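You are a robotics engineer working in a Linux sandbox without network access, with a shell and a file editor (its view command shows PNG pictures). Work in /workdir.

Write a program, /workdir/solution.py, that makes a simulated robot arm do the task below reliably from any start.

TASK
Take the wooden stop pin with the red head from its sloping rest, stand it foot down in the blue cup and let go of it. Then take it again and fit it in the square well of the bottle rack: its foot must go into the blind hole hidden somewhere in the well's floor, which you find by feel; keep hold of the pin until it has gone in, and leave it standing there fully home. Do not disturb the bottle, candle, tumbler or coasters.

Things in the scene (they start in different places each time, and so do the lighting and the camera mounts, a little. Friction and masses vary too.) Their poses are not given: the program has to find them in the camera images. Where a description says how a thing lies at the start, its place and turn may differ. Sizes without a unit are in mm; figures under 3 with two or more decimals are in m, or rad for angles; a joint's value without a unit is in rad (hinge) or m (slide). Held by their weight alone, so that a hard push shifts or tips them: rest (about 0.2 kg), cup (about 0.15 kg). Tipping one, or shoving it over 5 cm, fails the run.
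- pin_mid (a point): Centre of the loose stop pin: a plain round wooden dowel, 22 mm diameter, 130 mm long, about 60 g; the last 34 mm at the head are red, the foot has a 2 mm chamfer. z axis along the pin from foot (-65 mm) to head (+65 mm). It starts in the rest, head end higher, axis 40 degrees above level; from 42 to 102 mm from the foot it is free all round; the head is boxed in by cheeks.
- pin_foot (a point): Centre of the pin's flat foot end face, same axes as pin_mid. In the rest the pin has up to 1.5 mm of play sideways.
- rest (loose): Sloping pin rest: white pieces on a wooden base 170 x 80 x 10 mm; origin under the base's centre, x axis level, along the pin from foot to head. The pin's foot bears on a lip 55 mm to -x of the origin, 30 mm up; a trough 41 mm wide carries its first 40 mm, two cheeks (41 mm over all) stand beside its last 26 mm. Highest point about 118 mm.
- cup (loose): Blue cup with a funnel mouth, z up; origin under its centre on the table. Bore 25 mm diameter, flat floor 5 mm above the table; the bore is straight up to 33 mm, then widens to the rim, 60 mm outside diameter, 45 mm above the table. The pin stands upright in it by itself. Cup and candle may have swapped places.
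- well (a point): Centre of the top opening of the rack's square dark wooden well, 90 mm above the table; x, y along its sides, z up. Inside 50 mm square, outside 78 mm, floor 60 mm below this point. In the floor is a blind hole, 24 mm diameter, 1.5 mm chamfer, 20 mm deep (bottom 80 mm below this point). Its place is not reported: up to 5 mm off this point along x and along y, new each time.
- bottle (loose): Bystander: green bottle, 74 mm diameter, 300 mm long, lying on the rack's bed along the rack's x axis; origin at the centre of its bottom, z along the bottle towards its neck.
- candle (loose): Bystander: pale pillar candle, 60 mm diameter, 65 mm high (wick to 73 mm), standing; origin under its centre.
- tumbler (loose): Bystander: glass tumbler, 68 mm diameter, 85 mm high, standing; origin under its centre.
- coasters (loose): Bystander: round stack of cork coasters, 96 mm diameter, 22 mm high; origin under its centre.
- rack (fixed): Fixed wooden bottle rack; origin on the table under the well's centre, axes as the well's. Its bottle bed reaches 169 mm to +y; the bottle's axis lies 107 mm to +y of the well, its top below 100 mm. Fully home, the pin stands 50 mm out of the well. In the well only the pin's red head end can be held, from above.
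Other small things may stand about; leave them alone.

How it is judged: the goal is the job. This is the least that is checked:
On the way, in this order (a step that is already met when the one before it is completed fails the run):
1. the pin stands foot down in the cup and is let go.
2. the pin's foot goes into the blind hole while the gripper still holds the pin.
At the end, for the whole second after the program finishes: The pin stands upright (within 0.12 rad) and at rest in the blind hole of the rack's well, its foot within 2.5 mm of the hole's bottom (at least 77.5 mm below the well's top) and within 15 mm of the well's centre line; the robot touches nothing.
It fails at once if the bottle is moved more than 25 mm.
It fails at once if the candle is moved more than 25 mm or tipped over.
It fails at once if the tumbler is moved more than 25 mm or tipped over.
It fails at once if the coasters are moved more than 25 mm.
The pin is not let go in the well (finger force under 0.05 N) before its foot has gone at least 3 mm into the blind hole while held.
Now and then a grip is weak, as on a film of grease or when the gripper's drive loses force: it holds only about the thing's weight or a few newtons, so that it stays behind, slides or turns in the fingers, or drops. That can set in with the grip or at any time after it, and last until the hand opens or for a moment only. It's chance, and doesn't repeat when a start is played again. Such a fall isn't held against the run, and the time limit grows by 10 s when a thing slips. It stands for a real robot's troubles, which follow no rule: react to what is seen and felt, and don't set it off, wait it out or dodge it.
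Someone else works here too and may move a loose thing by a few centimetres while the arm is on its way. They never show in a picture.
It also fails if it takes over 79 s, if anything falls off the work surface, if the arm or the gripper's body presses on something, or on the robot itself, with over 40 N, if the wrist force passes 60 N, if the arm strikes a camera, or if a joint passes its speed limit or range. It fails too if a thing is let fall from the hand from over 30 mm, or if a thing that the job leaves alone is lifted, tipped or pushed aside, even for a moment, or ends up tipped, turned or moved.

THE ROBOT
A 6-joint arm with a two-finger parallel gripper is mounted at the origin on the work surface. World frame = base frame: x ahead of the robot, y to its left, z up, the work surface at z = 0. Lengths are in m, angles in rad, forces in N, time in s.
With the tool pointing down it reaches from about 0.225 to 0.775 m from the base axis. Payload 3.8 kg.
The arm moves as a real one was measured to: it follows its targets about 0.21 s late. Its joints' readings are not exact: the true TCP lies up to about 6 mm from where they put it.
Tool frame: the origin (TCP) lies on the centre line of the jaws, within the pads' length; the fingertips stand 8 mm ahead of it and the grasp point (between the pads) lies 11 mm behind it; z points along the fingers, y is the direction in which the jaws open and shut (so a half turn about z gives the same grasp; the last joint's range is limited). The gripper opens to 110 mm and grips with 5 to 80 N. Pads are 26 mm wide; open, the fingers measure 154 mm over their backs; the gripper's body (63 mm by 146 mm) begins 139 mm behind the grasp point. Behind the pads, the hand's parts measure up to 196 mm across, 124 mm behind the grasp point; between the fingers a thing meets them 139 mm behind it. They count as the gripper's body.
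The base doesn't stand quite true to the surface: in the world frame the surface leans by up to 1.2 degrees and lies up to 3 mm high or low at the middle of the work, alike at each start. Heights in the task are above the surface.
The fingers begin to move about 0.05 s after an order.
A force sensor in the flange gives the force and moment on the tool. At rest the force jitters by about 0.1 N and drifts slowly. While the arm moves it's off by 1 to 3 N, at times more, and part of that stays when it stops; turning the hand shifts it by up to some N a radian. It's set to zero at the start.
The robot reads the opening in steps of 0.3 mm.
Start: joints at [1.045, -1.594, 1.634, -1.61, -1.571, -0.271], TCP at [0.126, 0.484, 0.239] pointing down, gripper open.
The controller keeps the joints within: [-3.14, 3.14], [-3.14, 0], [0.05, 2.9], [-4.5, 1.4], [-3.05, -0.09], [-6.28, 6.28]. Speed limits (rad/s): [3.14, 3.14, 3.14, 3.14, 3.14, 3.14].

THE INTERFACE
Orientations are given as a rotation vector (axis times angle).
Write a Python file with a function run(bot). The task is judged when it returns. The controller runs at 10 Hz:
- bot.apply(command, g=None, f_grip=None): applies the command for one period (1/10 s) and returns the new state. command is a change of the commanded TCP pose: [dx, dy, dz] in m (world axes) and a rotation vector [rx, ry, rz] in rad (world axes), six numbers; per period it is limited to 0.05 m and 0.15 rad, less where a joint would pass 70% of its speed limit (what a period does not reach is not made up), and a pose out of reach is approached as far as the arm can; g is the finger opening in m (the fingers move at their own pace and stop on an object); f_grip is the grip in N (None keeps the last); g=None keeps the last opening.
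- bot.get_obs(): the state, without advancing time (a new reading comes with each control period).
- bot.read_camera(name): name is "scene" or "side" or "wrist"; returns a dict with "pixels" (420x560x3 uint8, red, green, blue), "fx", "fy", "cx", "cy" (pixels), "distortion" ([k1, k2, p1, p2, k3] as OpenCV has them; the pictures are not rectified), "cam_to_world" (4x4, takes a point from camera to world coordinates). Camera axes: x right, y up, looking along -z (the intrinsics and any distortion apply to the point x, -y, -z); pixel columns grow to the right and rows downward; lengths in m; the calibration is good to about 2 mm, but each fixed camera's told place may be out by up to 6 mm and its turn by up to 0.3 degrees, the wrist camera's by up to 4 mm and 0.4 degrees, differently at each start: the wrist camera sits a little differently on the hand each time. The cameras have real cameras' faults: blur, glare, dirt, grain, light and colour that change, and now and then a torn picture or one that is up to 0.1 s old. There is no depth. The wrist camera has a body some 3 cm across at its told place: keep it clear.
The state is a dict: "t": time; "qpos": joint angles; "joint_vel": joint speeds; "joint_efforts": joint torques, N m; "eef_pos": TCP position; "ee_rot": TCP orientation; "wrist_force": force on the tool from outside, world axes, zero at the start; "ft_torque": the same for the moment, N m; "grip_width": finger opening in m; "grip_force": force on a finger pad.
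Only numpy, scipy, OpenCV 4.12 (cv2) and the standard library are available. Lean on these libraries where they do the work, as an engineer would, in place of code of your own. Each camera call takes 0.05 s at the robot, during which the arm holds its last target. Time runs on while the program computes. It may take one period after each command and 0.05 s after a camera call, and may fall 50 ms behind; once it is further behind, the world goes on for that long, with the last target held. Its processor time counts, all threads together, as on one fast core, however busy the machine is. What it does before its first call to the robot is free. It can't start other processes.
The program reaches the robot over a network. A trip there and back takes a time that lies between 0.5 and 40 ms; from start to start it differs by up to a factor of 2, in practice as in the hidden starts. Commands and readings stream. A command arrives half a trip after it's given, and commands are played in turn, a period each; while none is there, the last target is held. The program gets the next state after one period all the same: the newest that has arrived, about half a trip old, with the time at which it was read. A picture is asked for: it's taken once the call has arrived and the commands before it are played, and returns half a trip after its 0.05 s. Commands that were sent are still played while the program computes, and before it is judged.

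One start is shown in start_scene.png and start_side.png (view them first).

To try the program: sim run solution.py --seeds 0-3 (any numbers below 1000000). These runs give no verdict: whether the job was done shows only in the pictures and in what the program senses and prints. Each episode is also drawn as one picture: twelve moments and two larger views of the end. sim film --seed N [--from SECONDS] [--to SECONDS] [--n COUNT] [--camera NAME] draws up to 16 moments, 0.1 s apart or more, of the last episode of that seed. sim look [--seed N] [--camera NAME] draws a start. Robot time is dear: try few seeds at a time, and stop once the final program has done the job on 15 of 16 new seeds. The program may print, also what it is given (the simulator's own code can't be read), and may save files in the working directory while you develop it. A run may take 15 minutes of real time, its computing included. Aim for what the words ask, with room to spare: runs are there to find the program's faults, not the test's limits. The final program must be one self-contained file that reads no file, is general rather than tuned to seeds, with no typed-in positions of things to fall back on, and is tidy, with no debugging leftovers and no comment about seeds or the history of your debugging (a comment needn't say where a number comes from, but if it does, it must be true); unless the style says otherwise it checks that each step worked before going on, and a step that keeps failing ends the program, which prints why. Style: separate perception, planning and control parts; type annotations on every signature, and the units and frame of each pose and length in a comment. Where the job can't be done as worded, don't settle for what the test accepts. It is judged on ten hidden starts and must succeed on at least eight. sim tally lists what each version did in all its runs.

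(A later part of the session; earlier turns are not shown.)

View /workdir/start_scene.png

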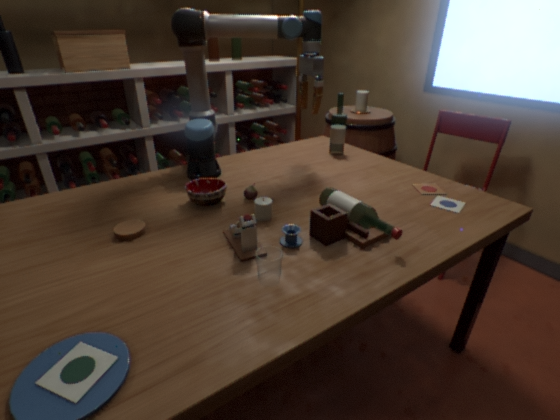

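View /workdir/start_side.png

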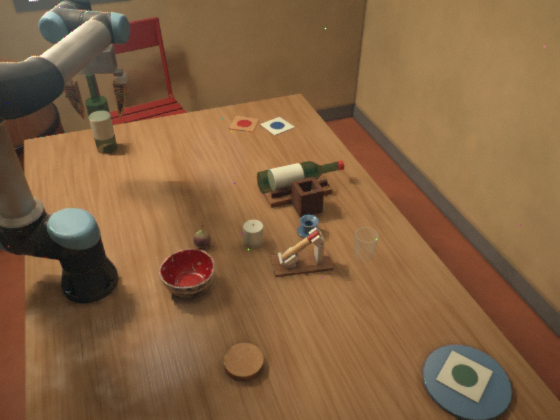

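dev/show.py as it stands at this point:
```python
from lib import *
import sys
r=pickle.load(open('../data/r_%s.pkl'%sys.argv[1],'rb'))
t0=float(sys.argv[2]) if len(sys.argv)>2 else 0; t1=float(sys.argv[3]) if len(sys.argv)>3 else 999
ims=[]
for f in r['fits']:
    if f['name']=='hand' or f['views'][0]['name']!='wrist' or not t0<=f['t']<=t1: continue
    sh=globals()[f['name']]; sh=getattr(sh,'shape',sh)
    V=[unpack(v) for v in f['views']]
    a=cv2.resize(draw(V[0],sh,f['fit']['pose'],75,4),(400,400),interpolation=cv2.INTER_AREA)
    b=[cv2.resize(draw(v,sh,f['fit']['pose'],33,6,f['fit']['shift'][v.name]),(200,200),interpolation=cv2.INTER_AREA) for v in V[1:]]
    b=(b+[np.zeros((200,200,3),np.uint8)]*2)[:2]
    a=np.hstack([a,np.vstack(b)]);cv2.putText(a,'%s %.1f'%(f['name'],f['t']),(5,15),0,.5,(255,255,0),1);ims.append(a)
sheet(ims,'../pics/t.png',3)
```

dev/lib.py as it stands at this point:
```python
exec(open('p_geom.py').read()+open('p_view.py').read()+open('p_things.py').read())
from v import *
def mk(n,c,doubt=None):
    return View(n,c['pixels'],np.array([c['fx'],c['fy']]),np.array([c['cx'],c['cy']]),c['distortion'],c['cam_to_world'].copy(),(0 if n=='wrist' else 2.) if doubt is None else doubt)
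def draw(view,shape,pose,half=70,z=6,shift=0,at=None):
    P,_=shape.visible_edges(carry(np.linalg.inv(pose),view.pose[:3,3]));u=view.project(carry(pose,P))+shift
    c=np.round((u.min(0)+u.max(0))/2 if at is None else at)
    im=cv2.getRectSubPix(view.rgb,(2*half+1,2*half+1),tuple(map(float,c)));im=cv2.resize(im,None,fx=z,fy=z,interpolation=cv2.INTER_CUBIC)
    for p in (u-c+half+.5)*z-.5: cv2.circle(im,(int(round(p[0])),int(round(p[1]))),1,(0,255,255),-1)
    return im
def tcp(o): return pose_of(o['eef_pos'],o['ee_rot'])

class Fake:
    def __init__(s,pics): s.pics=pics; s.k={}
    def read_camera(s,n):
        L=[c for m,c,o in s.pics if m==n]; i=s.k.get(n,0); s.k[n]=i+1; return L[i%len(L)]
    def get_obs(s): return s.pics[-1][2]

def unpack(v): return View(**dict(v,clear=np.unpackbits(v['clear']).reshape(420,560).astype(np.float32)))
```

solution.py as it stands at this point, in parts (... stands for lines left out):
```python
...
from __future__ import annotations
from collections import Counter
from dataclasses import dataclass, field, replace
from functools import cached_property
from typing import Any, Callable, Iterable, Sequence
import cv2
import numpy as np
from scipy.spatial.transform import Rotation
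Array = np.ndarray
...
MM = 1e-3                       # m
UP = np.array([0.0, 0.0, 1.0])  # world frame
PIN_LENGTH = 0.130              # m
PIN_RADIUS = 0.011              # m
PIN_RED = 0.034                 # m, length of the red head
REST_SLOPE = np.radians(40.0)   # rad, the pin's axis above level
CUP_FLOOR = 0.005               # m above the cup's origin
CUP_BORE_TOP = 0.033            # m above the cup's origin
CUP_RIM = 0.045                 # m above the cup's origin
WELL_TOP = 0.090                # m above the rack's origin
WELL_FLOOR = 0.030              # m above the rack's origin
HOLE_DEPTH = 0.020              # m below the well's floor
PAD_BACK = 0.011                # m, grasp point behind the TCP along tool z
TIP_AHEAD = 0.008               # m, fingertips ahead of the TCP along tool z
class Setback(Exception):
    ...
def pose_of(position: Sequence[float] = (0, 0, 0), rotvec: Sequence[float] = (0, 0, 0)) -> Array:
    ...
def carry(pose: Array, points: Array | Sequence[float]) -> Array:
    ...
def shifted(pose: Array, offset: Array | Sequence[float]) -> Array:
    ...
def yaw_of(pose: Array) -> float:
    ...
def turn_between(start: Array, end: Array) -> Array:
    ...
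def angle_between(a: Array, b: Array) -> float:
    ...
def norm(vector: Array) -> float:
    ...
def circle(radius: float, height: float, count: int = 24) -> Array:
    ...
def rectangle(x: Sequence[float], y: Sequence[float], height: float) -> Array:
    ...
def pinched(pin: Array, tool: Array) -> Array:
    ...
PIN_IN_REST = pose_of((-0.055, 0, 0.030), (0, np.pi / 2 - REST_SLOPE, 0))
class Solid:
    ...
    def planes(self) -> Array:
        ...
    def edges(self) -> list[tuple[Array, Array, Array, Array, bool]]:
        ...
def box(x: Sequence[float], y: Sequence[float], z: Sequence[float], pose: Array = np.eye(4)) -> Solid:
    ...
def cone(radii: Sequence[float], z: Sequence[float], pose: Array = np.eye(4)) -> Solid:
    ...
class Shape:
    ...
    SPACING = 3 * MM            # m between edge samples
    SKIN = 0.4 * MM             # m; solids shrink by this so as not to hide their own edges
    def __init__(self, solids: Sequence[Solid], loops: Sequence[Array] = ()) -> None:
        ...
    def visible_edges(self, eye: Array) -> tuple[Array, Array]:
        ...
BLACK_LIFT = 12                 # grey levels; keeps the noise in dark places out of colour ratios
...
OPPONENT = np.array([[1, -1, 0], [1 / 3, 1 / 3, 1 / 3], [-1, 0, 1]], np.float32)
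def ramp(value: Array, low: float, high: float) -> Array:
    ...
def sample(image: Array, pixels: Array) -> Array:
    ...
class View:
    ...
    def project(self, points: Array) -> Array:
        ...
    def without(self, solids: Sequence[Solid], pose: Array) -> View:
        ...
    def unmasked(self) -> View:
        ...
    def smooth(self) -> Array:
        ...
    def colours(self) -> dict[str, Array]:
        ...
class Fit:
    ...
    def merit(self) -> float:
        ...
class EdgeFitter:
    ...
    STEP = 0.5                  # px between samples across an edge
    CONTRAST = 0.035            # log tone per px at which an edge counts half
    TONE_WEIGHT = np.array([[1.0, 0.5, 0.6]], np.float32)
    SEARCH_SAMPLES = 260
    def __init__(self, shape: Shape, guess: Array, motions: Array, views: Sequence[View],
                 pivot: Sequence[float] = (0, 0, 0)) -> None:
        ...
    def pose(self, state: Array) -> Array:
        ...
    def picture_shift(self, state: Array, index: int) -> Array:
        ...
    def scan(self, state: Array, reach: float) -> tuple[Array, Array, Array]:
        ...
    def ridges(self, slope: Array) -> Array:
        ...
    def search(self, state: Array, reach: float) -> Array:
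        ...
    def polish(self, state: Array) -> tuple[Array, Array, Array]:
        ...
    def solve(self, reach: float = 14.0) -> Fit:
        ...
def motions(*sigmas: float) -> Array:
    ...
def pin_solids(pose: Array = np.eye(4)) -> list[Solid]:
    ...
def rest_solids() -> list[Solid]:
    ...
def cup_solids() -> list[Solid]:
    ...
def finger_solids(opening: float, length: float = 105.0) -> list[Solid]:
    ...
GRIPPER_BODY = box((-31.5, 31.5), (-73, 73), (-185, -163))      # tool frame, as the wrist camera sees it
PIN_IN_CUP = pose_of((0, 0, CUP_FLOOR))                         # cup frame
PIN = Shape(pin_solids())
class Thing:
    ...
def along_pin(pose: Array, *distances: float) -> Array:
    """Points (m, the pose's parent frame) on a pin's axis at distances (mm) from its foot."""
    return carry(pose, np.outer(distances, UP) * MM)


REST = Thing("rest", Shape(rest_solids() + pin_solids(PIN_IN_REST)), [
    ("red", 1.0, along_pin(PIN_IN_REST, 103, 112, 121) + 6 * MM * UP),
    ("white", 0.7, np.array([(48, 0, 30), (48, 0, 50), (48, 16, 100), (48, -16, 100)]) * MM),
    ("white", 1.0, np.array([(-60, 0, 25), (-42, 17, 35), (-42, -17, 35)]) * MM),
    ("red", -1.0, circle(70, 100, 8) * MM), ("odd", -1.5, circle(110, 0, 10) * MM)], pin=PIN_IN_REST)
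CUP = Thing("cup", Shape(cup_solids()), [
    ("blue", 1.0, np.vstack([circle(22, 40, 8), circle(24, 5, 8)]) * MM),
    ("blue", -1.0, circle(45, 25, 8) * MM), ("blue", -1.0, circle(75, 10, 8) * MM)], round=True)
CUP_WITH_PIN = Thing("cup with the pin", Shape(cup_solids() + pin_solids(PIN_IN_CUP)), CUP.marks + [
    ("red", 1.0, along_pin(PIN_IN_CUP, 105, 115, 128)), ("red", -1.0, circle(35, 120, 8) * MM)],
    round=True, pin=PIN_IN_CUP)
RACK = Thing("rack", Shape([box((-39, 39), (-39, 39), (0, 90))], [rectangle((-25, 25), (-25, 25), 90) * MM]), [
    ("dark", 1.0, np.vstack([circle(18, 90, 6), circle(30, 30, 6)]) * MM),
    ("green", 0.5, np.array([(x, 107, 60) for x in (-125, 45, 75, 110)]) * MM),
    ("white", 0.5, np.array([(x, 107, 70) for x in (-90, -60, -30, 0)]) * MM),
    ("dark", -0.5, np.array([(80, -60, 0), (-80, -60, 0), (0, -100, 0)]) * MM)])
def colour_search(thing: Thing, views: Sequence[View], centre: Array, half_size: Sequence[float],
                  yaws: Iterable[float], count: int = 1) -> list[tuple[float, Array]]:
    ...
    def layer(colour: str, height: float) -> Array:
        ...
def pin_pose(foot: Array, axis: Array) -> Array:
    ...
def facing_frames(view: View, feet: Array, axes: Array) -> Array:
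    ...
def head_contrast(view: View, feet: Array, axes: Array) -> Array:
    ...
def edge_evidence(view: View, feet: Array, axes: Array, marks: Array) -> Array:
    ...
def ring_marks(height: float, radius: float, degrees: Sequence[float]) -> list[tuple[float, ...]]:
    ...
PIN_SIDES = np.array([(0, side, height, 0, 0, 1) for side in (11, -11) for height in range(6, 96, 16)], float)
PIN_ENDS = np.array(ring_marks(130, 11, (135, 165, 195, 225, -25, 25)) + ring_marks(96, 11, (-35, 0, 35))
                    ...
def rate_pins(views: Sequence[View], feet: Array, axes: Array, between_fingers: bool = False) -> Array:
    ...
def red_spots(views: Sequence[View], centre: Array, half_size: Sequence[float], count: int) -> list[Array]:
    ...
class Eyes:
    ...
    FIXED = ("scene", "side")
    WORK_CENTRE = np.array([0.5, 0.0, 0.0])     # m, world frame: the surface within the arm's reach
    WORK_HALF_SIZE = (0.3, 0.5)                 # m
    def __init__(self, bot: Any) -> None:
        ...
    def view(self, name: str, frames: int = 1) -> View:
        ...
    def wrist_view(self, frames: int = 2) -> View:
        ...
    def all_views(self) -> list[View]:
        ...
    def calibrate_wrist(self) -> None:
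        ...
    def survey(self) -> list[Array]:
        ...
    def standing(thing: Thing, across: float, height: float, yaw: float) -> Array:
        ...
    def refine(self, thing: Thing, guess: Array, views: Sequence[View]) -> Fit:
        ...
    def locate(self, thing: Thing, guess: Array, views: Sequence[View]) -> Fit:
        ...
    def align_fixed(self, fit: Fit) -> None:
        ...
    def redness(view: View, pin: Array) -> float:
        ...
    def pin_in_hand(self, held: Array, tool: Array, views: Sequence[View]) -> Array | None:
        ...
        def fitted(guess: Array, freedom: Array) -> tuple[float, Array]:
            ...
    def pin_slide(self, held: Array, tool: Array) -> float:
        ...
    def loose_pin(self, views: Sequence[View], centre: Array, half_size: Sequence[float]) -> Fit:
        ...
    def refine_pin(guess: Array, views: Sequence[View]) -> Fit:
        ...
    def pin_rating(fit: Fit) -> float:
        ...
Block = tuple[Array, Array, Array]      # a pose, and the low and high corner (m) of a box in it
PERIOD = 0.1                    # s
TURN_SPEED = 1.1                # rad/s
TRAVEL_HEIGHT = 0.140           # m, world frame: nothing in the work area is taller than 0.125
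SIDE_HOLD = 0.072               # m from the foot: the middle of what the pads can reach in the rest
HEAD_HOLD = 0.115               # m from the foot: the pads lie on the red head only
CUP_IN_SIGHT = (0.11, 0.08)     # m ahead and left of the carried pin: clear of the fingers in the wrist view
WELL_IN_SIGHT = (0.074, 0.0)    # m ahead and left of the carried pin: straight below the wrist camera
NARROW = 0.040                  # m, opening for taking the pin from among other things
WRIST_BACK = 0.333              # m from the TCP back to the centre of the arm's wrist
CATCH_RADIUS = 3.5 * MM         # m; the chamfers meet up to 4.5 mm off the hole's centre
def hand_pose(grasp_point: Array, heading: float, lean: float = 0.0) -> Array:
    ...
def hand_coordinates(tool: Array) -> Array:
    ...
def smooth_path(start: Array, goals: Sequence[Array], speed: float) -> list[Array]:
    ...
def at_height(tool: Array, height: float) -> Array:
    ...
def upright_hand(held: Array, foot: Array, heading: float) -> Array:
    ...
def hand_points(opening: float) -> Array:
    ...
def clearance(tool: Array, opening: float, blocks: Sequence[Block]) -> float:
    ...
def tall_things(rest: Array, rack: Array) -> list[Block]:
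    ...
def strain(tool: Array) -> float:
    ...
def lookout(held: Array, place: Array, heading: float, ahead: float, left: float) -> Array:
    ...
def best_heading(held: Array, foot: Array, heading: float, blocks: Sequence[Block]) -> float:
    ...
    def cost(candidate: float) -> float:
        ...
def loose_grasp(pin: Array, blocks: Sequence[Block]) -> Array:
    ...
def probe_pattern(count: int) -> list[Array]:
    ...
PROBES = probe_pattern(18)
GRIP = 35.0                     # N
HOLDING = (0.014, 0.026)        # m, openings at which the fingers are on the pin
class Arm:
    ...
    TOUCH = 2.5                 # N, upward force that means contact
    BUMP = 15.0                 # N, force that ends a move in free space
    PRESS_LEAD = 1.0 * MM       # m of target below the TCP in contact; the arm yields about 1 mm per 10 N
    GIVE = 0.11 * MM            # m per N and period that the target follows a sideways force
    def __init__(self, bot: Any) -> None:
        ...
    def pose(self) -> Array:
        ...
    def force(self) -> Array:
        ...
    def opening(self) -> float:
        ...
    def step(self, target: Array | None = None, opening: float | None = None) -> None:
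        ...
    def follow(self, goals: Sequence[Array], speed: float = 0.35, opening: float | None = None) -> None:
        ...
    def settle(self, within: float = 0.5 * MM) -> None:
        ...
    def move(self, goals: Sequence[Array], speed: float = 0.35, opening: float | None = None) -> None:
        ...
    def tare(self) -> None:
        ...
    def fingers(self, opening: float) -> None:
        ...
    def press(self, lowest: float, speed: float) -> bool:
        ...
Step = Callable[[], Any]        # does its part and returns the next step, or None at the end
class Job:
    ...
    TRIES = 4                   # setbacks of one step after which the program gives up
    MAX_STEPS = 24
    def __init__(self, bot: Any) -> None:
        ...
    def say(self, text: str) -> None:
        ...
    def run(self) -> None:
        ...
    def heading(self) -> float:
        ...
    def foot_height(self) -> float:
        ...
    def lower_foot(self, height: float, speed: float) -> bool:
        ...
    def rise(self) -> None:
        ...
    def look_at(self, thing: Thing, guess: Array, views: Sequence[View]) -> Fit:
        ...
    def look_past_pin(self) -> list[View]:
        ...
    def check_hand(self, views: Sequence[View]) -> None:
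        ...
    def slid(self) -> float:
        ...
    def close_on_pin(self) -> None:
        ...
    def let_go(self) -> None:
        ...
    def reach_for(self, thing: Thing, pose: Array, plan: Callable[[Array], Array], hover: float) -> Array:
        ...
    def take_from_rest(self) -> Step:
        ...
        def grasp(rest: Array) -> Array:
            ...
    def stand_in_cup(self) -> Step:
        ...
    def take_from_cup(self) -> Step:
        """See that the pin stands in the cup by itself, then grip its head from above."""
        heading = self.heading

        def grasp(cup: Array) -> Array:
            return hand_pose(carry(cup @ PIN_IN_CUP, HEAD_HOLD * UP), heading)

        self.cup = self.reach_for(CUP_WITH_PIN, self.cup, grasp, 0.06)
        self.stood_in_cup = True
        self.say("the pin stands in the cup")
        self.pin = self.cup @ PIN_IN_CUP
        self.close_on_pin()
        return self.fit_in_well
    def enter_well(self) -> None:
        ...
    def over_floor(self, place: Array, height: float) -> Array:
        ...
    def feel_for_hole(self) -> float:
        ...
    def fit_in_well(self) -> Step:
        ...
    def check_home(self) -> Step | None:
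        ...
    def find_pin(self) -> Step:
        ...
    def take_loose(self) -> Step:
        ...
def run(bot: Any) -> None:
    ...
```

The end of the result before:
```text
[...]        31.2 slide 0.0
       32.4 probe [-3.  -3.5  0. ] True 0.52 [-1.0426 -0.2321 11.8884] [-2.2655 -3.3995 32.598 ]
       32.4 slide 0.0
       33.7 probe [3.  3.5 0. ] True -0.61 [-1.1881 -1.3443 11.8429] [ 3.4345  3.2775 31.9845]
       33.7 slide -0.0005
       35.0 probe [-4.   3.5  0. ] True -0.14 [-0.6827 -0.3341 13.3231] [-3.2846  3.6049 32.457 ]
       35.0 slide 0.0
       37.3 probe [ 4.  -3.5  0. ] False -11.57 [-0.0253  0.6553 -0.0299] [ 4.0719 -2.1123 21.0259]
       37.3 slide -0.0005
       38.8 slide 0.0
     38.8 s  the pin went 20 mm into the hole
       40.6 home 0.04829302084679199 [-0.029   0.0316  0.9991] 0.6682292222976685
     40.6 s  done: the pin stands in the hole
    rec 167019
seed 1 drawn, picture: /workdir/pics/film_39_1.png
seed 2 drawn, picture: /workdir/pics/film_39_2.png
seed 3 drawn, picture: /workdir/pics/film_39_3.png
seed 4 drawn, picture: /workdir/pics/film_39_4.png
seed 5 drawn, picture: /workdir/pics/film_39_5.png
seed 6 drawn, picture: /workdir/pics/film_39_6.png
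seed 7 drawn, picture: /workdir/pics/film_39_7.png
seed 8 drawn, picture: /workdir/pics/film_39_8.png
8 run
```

```bash
cd /workdir/dev; export OPENBLAS_NUM_THREADS=1; python3 show.py 168076 0 13; python3 - <<'EOF'
from lib import *
r=pickle.load(open('../data/r_168076.pkl','rb'))
for f in r['fits'][:14]: print(f['name'],'%.1f'%f['t'],f['guess'][:3,3],'%.2f'%yaw_of(f['guess']),f['fit']['pose'][:3,3],np.round(f['fit']['support'],2))
for c,g,fg,o in r['log']:
    if 19<o['t']<22.6: print('%.1f'%o['t'],o['eef_pos'],o['wrist_force'],o['grip_width'],'%.1f'%o['grip_force'])
EOF
```

View /workdir/pics/t.png

View /workdir/pics/film_39_7.png

```text
hand 0.2 [0.126  0.4839 0.2391] -1.83 [0.1279 0.4853 0.2366] [0.53]
REST 0.6 [0.77 0.49 0.  ] -1.75 [0.7653 0.4922 0.0005] [0.24 0.48]
REST 0.6 [ 0.57  -0.275  0.   ] 0.00 [ 0.5667 -0.2786  0.0018] [0.58 0.7 ]
CUP 0.6 [ 0.485 -0.115  0.   ] 0.00 [ 0.4769 -0.1136  0.0004] [0.82 0.82]
CUP 0.6 [0.68 0.04 0.  ] 0.00 [ 0.6854  0.0397 -0.0008] [0.22 0.62]
RACK 0.7 [0.65  0.115 0.   ] -0.35 [0.6507 0.1144 0.0001] [0.7 0.8]
RACK 0.7 [0.705 0.08  0.   ] 0.00 [0.7057 0.1017 0.0001] [0.38 0.64]
REST 4.4 [ 0.5667 -0.2786  0.0018] 0.00 [ 0.5645 -0.2738 -0.0006] [0.38 0.56 0.69]
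REST 4.4 [ 0.5642 -0.2761  0.0018] 0.00 [ 0.5645 -0.2738 -0.0015] [0.39 0.55 0.6 ]
REST 6.4 [ 0.5645 -0.2738 -0.0006] 0.00 [ 0.565  -0.2733 -0.0014] [0.34 0.57 0.65]
REST 6.4 [ 0.5695 -0.2713 -0.0006] 0.00 [ 0.5734 -0.2735  0.0009] [0.43 0.57 0.65]
REST 8.0 [ 0.5734 -0.2735  0.0009] 0.01 [ 0.5734 -0.2736  0.0022] [0.44 0.55 0.68]
REST 8.0 [ 0.5659 -0.2735  0.0009] 0.01 [ 0.5729 -0.2736  0.0026] [0.4  0.55 0.69]
REST 10.0 [ 0.5734 -0.2736  0.0022] 0.01 [ 0.5736 -0.2736  0.0012] [0.42 0.6  0.65]
19.0 [ 0.4893 -0.1057  0.0812] [-0.3208  2.573  -2.2605] 0.01863 24.1
19.1 [ 0.4893 -0.1057  0.0806] [-0.3139  2.0488 -2.523 ] 0.01863 24.1
19.2 [ 0.4893 -0.1057  0.0796] [-0.2896  2.2978 -2.4321] 0.01863 24.1
19.3 [ 0.4893 -0.1057  0.0785] [-0.1691  1.7067 -2.1062] 0.01863 24.1
19.4 [ 0.4893 -0.1057  0.0774] [-0.5774  2.1221 -2.5473] 0.01863 24.1
19.5 [ 0.4893 -0.1057  0.0762] [-0.3277  2.0848 -2.5026] 0.01863 24.1
19.6 [ 0.4893 -0.1057  0.075 ] [ 0.2475  2.4388 -2.0266] 0.01863 24.1
19.7 [ 0.4893 -0.1057  0.0738] [-0.5615  1.8936 -2.413 ] 0.01863 24.1
19.8 [ 0.4894 -0.1057  0.0725] [-0.8172  2.3292 -2.0714] 0.01863 24.1
19.9 [ 0.4894 -0.1056  0.0714] [-0.3644  2.7201 -2.4998] 0.01863 24.1
20.0 [ 0.4894 -0.1057  0.0702] [ 0.0218  2.392  -2.5847] 0.01863 24.1
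20.1 [ 0.4896 -0.1056  0.0692] [-0.7575  2.8784 -0.0902] 0.01863 24.1
20.2 [ 0.4896 -0.1056  0.068 ] [-0.1057  2.7569  0.1743] 0.01863 24.1
20.3 [ 0.4896 -0.1056  0.0669] [-0.36    2.1475 -0.0602] 0.01863 24.1
20.4 [ 0.4896 -0.1056  0.0667] [-0.1642  2.2315  0.093 ] 0.01863 24.1
20.5 [ 0.4897 -0.1056  0.0665] [-0.1738  2.3522 -0.0351] 0.01863 24.1
20.6 [ 0.4897 -0.1056  0.0662] [-0.33    2.3383  0.376 ] 0.01863 24.1
20.7 [ 0.4898 -0.1056  0.0656] [-0.5789  2.1384  0.2275] 0.01863 24.1
20.8 [ 0.4898 -0.1055  0.0654] [-0.3505  2.1813  0.3103] 0.01863 24.1
20.9 [ 0.4898 -0.1055  0.0652] [-0.5616  1.9468  0.2274] 0.01863 24.1
21.0 [ 0.4899 -0.1055  0.0649] [-1.2733  2.2946  0.2098] 0.01863 24.1
21.1 [ 0.4899 -0.1054  0.0646] [-1.1185  2.34    0.5013] 0.01863 24.1
21.2 [ 0.4899 -0.1054  0.0644] [-0.5625  2.0569  0.5159] 0.01863 24.1
21.3 [ 0.4899 -0.1054  0.0641] [-0.5938  1.6861  0.4599] 0.01863 24.1
21.4 [ 0.4899 -0.1054  0.0639] [-0.7969  2.2966  0.1967] 0.01863 24.1
21.5 [ 0.4899 -0.1053  0.0636] [-0.8005  2.13    0.265 ] 0.01863 24.1
21.6 [ 0.4899 -0.1053  0.0634] [-0.7292  2.3089  0.4882] 0.01863 24.1
21.7 [ 0.49   -0.1053  0.0633] [-0.795   2.1346  0.5234] 0.01863 24.1
21.8 [ 0.49   -0.1053  0.0633] [-0.689   2.0428  0.5252] 0.01863 24.1
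21.9 [ 0.49   -0.1052  0.0633] [-0.9497  2.1788  0.6096] 0.01863 24.1
22.1 [ 0.49   -0.1052  0.0633] [-1.1252  2.0602  0.4499] 0.01863 24.1
22.2 [ 0.49   -0.1052  0.0633] [-0.8315  2.0997 -0.3404] 0.01863 24.1
22.3 [ 0.49   -0.1052  0.0633] [-0.8674  2.2642 -1.9673] 0.0276 0.0
22.4 [ 0.49   -0.1052  0.0633] [-0.4564  2.7423 -1.5064] 0.051059999999999994 0.0
22.5 [ 0.49   -0.1052  0.0633] [-0.5385  2.7206 -1.8161] 0.054509999999999996 0.0
Traceback (most recent call last):
  File "/workdir/dev/show.py", line 11, in <module>
    b=[cv2.resize(draw(v,sh,f['fit']['pose'],33,6,f['fit']['shift'][v.name]),(200,200),interpolation=cv2.INTER_AREA) for v in V[1:]]
                                                  ~~~~~~~~^^^^^^^^^
KeyError: 'shift'
```

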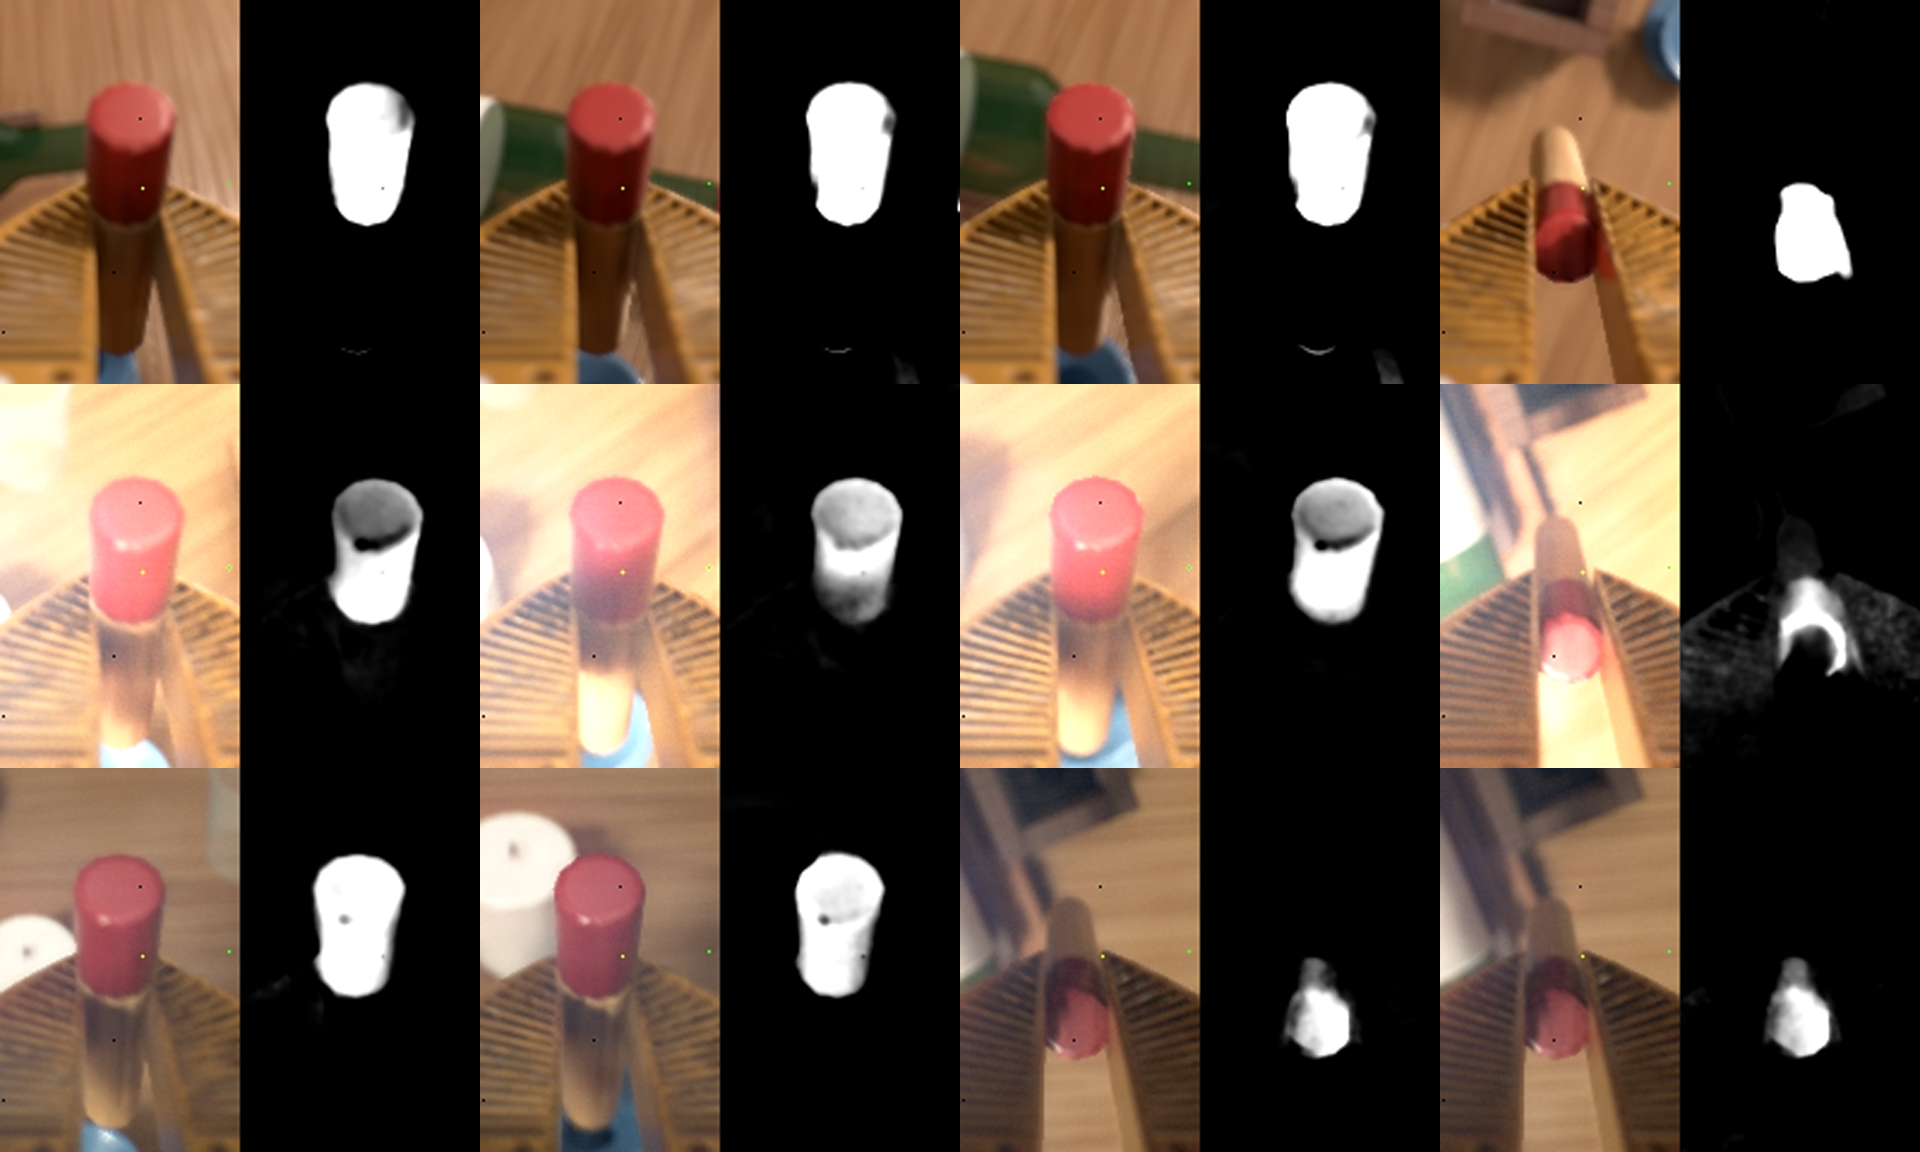

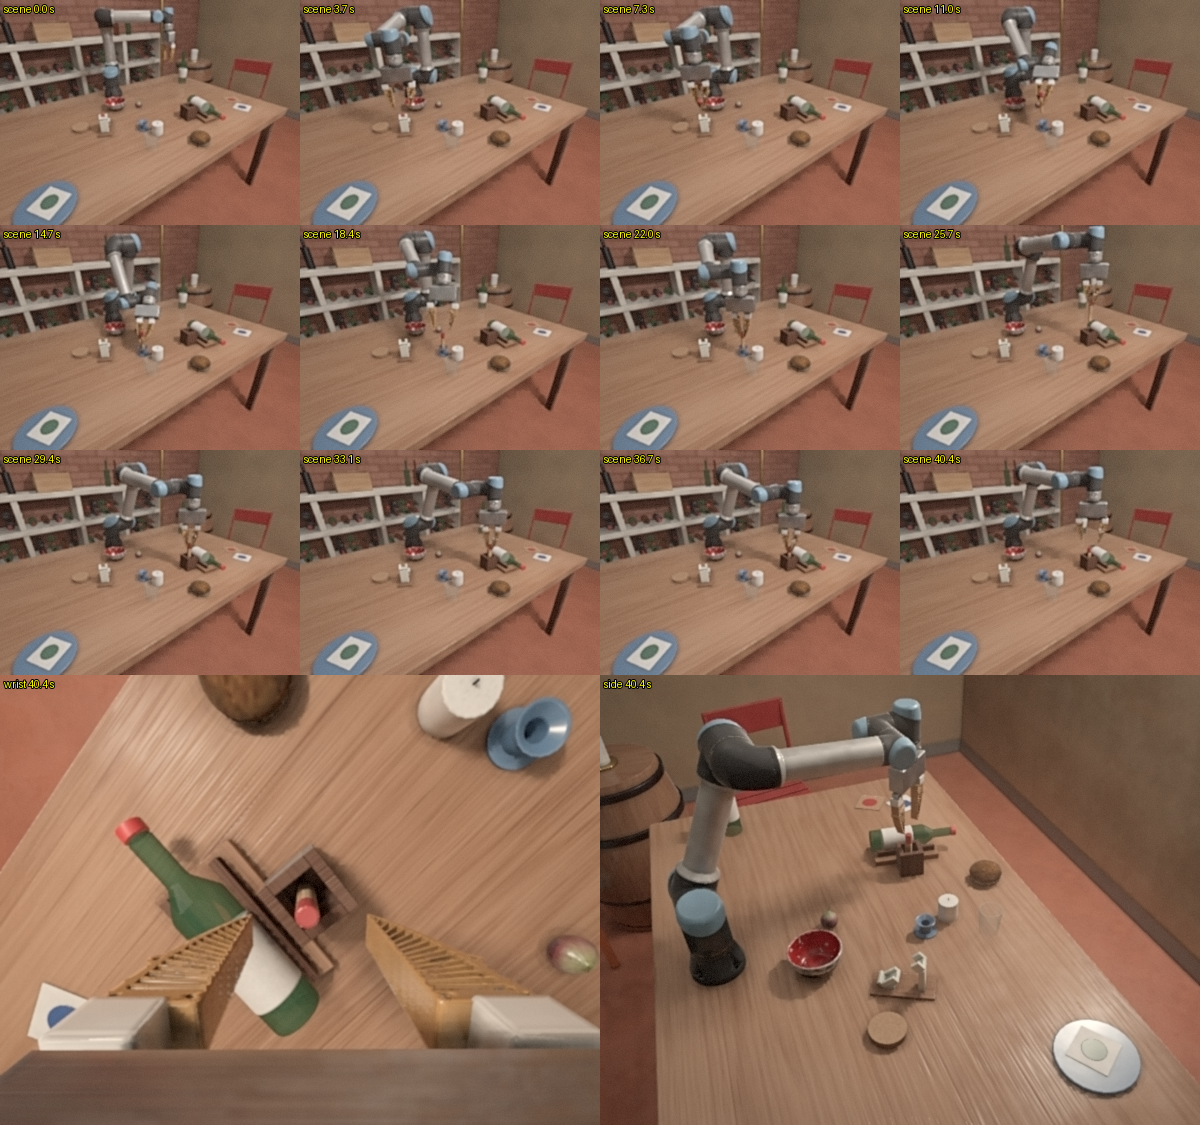

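```bash
cd /workdir/dev; export OPENBLAS_NUM_THREADS=1; sed -i "s/f\['fit'\]\['shift'\]\[v.name\]),(200,200),interpolation=cv2.INTER_AREA) for v in V\[1:\]\]/s),(200,200),interpolation=cv2.INTER_AREA) for v,s in zip(V[-2:],f['fit']['shifts'][-2:])]/" show.py
cat > a13.py <<'EOF'
from lib import *
import sys,time
from multiprocessing import Pool
def one(fn):
    rng=np.random.default_rng(1);r=pickle.load(open(fn,'rb'));e=Eyes(None);seen=set();out=[]
    F=[f for f in r['fits'] if f['name'] in('REST','CUP','CUP_WITH_PIN','RACK') and [v['name'] for v in f['views']]==['wrist','scene','side']]
    for f in F:
        if f['t'] in seen or (f['name']=='RACK' and f['obs']['grip_width']>.03): continue
        k=(f['name'],round(f['obs']['t'],2))
        if k in seen: continue
        seen.add(k);th=globals()[f['name']];V=[unpack(v) for v in f['views']]
        res=[]
        for i in range(5):
            a=rng.uniform(0,6.3);d=[.005,.01,.015,.025,.04][i]
            g=shifted(f['fit']['pose'],(d*np.cos(a),d*np.sin(a),rng.normal()*.003))@pose_of(rotvec=UP*rng.normal()*.06)
            t=time.time();res.append(e.locate(th,g,V));t=time.time()-t
        ref=max(res,key=lambda x:x.merit)
        err=[norm((x.pose-ref.pose)[:2,3])*1000 for x in res]
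        out.append((fn[-10:-4],f['name'],f['t'],err,[x.merit for x in res],t))
    return out
R_=sum(Pool(4).map(one,sorted(glob.glob('../data/r_*'))),[])
for n in('REST','CUP','CUP_WITH_PIN','RACK'):
    E=np.array([x[3] for x in R_ if x[1]==n]);print(n,E.shape,'bad',(E>4).sum(0),'med',np.median(E),'minmerit',min(max(x[4]) for x in R_ if x[1]==n),'t',np.mean([x[5] for x in R_ if x[1]==n]))
for x in R_:
    if max(x[3])>4: print(x[0],x[1],'%.1f'%x[2],np.round(x[3],1),np.round(x[4],2))
EOF
rm ../data/r_153732.pkl; time python3 a13.py; python3 - <<'EOF'
from lib import *
for fn in sorted(glob.glob('../data/r_*')):
    r=pickle.load(open(fn,'rb'));print(fn,[round(o['grip_force'],1) for c,g,fg,o in r['log'][::12] if o['grip_force']>0])
EOF
```

```text
REST (18, 5) bad [0 0 1 4 2] med 0.07579886918082573 minmerit 0.4408239233641783 t 0.20844980080922446
CUP (21, 5) bad [0 1 0 0 0] med 0.44623547732308094 minmerit 0.6129536844668223 t 0.08780066172281902
CUP_WITH_PIN (17, 5) bad [0 0 0 0 0] med 0.10203366135176489 minmerit 0.6184825208539253 t 0.10746558974770938
RACK (8, 5) bad [0 0 0 0 0] med 0.0710168098120493 minmerit 0.5019421686068682 t 0.1468125879764557
133276 REST 6.3 [ 0.1  0.   1.7 18.7  5.3] [0.49 0.49 0.4  0.36 0.41]
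149795 REST 6.3 [ 0.1  0.   0.1 11.8  0.1] [0.48 0.48 0.48 0.4  0.48]
168076 REST 6.4 [ 0.   0.1  0.  16.7  0. ] [0.51 0.51 0.51 0.42 0.5 ]
168076 REST 8.0 [0.  0.1 9.1 9.1 9. ] [0.51 0.51 0.47 0.47 0.47]
168076 CUP 16.0 [0.  4.1 0.6 0.6 0.3] [0.63 0.61 0.62 0.6  0.57]
../data/r_133276.pkl [35.0, 35.0, 35.0, 35.0, 35.0, 35.0, 35.0, 35.0, 35.0, 35.0, 35.2, 35.2, 35.2, 35.2, 35.2, 35.2, 35.2, 35.2, 35.2, 35.4]
../data/r_135165.pkl [35.0, 35.0, 35.0, 35.0, 35.0, 35.0, 35.0, 35.0, 35.0, 35.0, 35.0, 35.0, 35.0, 35.0, 35.0, 35.0, 35.0, 35.0]
../data/r_135914.pkl [35.0, 35.0, 35.0, 35.0, 35.0, 35.0, 35.0, 35.0, 35.0, 35.0, 35.0, 35.0, 35.0, 35.0, 35.0, 35.0, 35.0, 35.0, 35.0, 35.0]
../data/r_149795.pkl [35.0, 35.0, 35.0, 35.0, 35.0, 35.0, 35.0, 35.0, 35.0, 35.0, 35.0, 35.3, 35.3, 35.3, 35.3, 35.3, 35.3, 35.3, 35.3, 35.4]
../data/r_152859.pkl [35.0, 35.0, 35.0, 35.0, 35.0, 35.0, 35.0, 35.0, 35.0, 35.0, 35.0, 35.0, 35.0, 35.0, 35.0, 35.0, 35.0, 35.1]
../data/r_153848.pkl [35.0, 35.0, 35.0, 35.0, 35.0, 35.0, 35.0, 35.0, 35.7, 35.7, 35.7, 35.7, 35.7, 35.7, 35.8, 35.9, 35.8, 35.8, 35.8]
../data/r_167019.pkl [35.0, 35.0, 35.0, 35.0, 35.0, 35.0, 35.0, 35.0, 35.9, 35.9, 35.9, 35.9, 35.9, 35.9, 35.9, 35.9, 35.9, 35.9, 35.9, 35.9, 35.9]
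../data/r_168076.pkl [24.1, 24.1, 24.1, 24.1, 24.1, 24.1, 24.1, 24.1, 24.1, 35.0, 35.0, 35.0, 35.0, 35.0, 35.0, 35.0, 35.0, 35.0]

real	0m13.964s
user	0m46.197s
sys	0m1.183s
```

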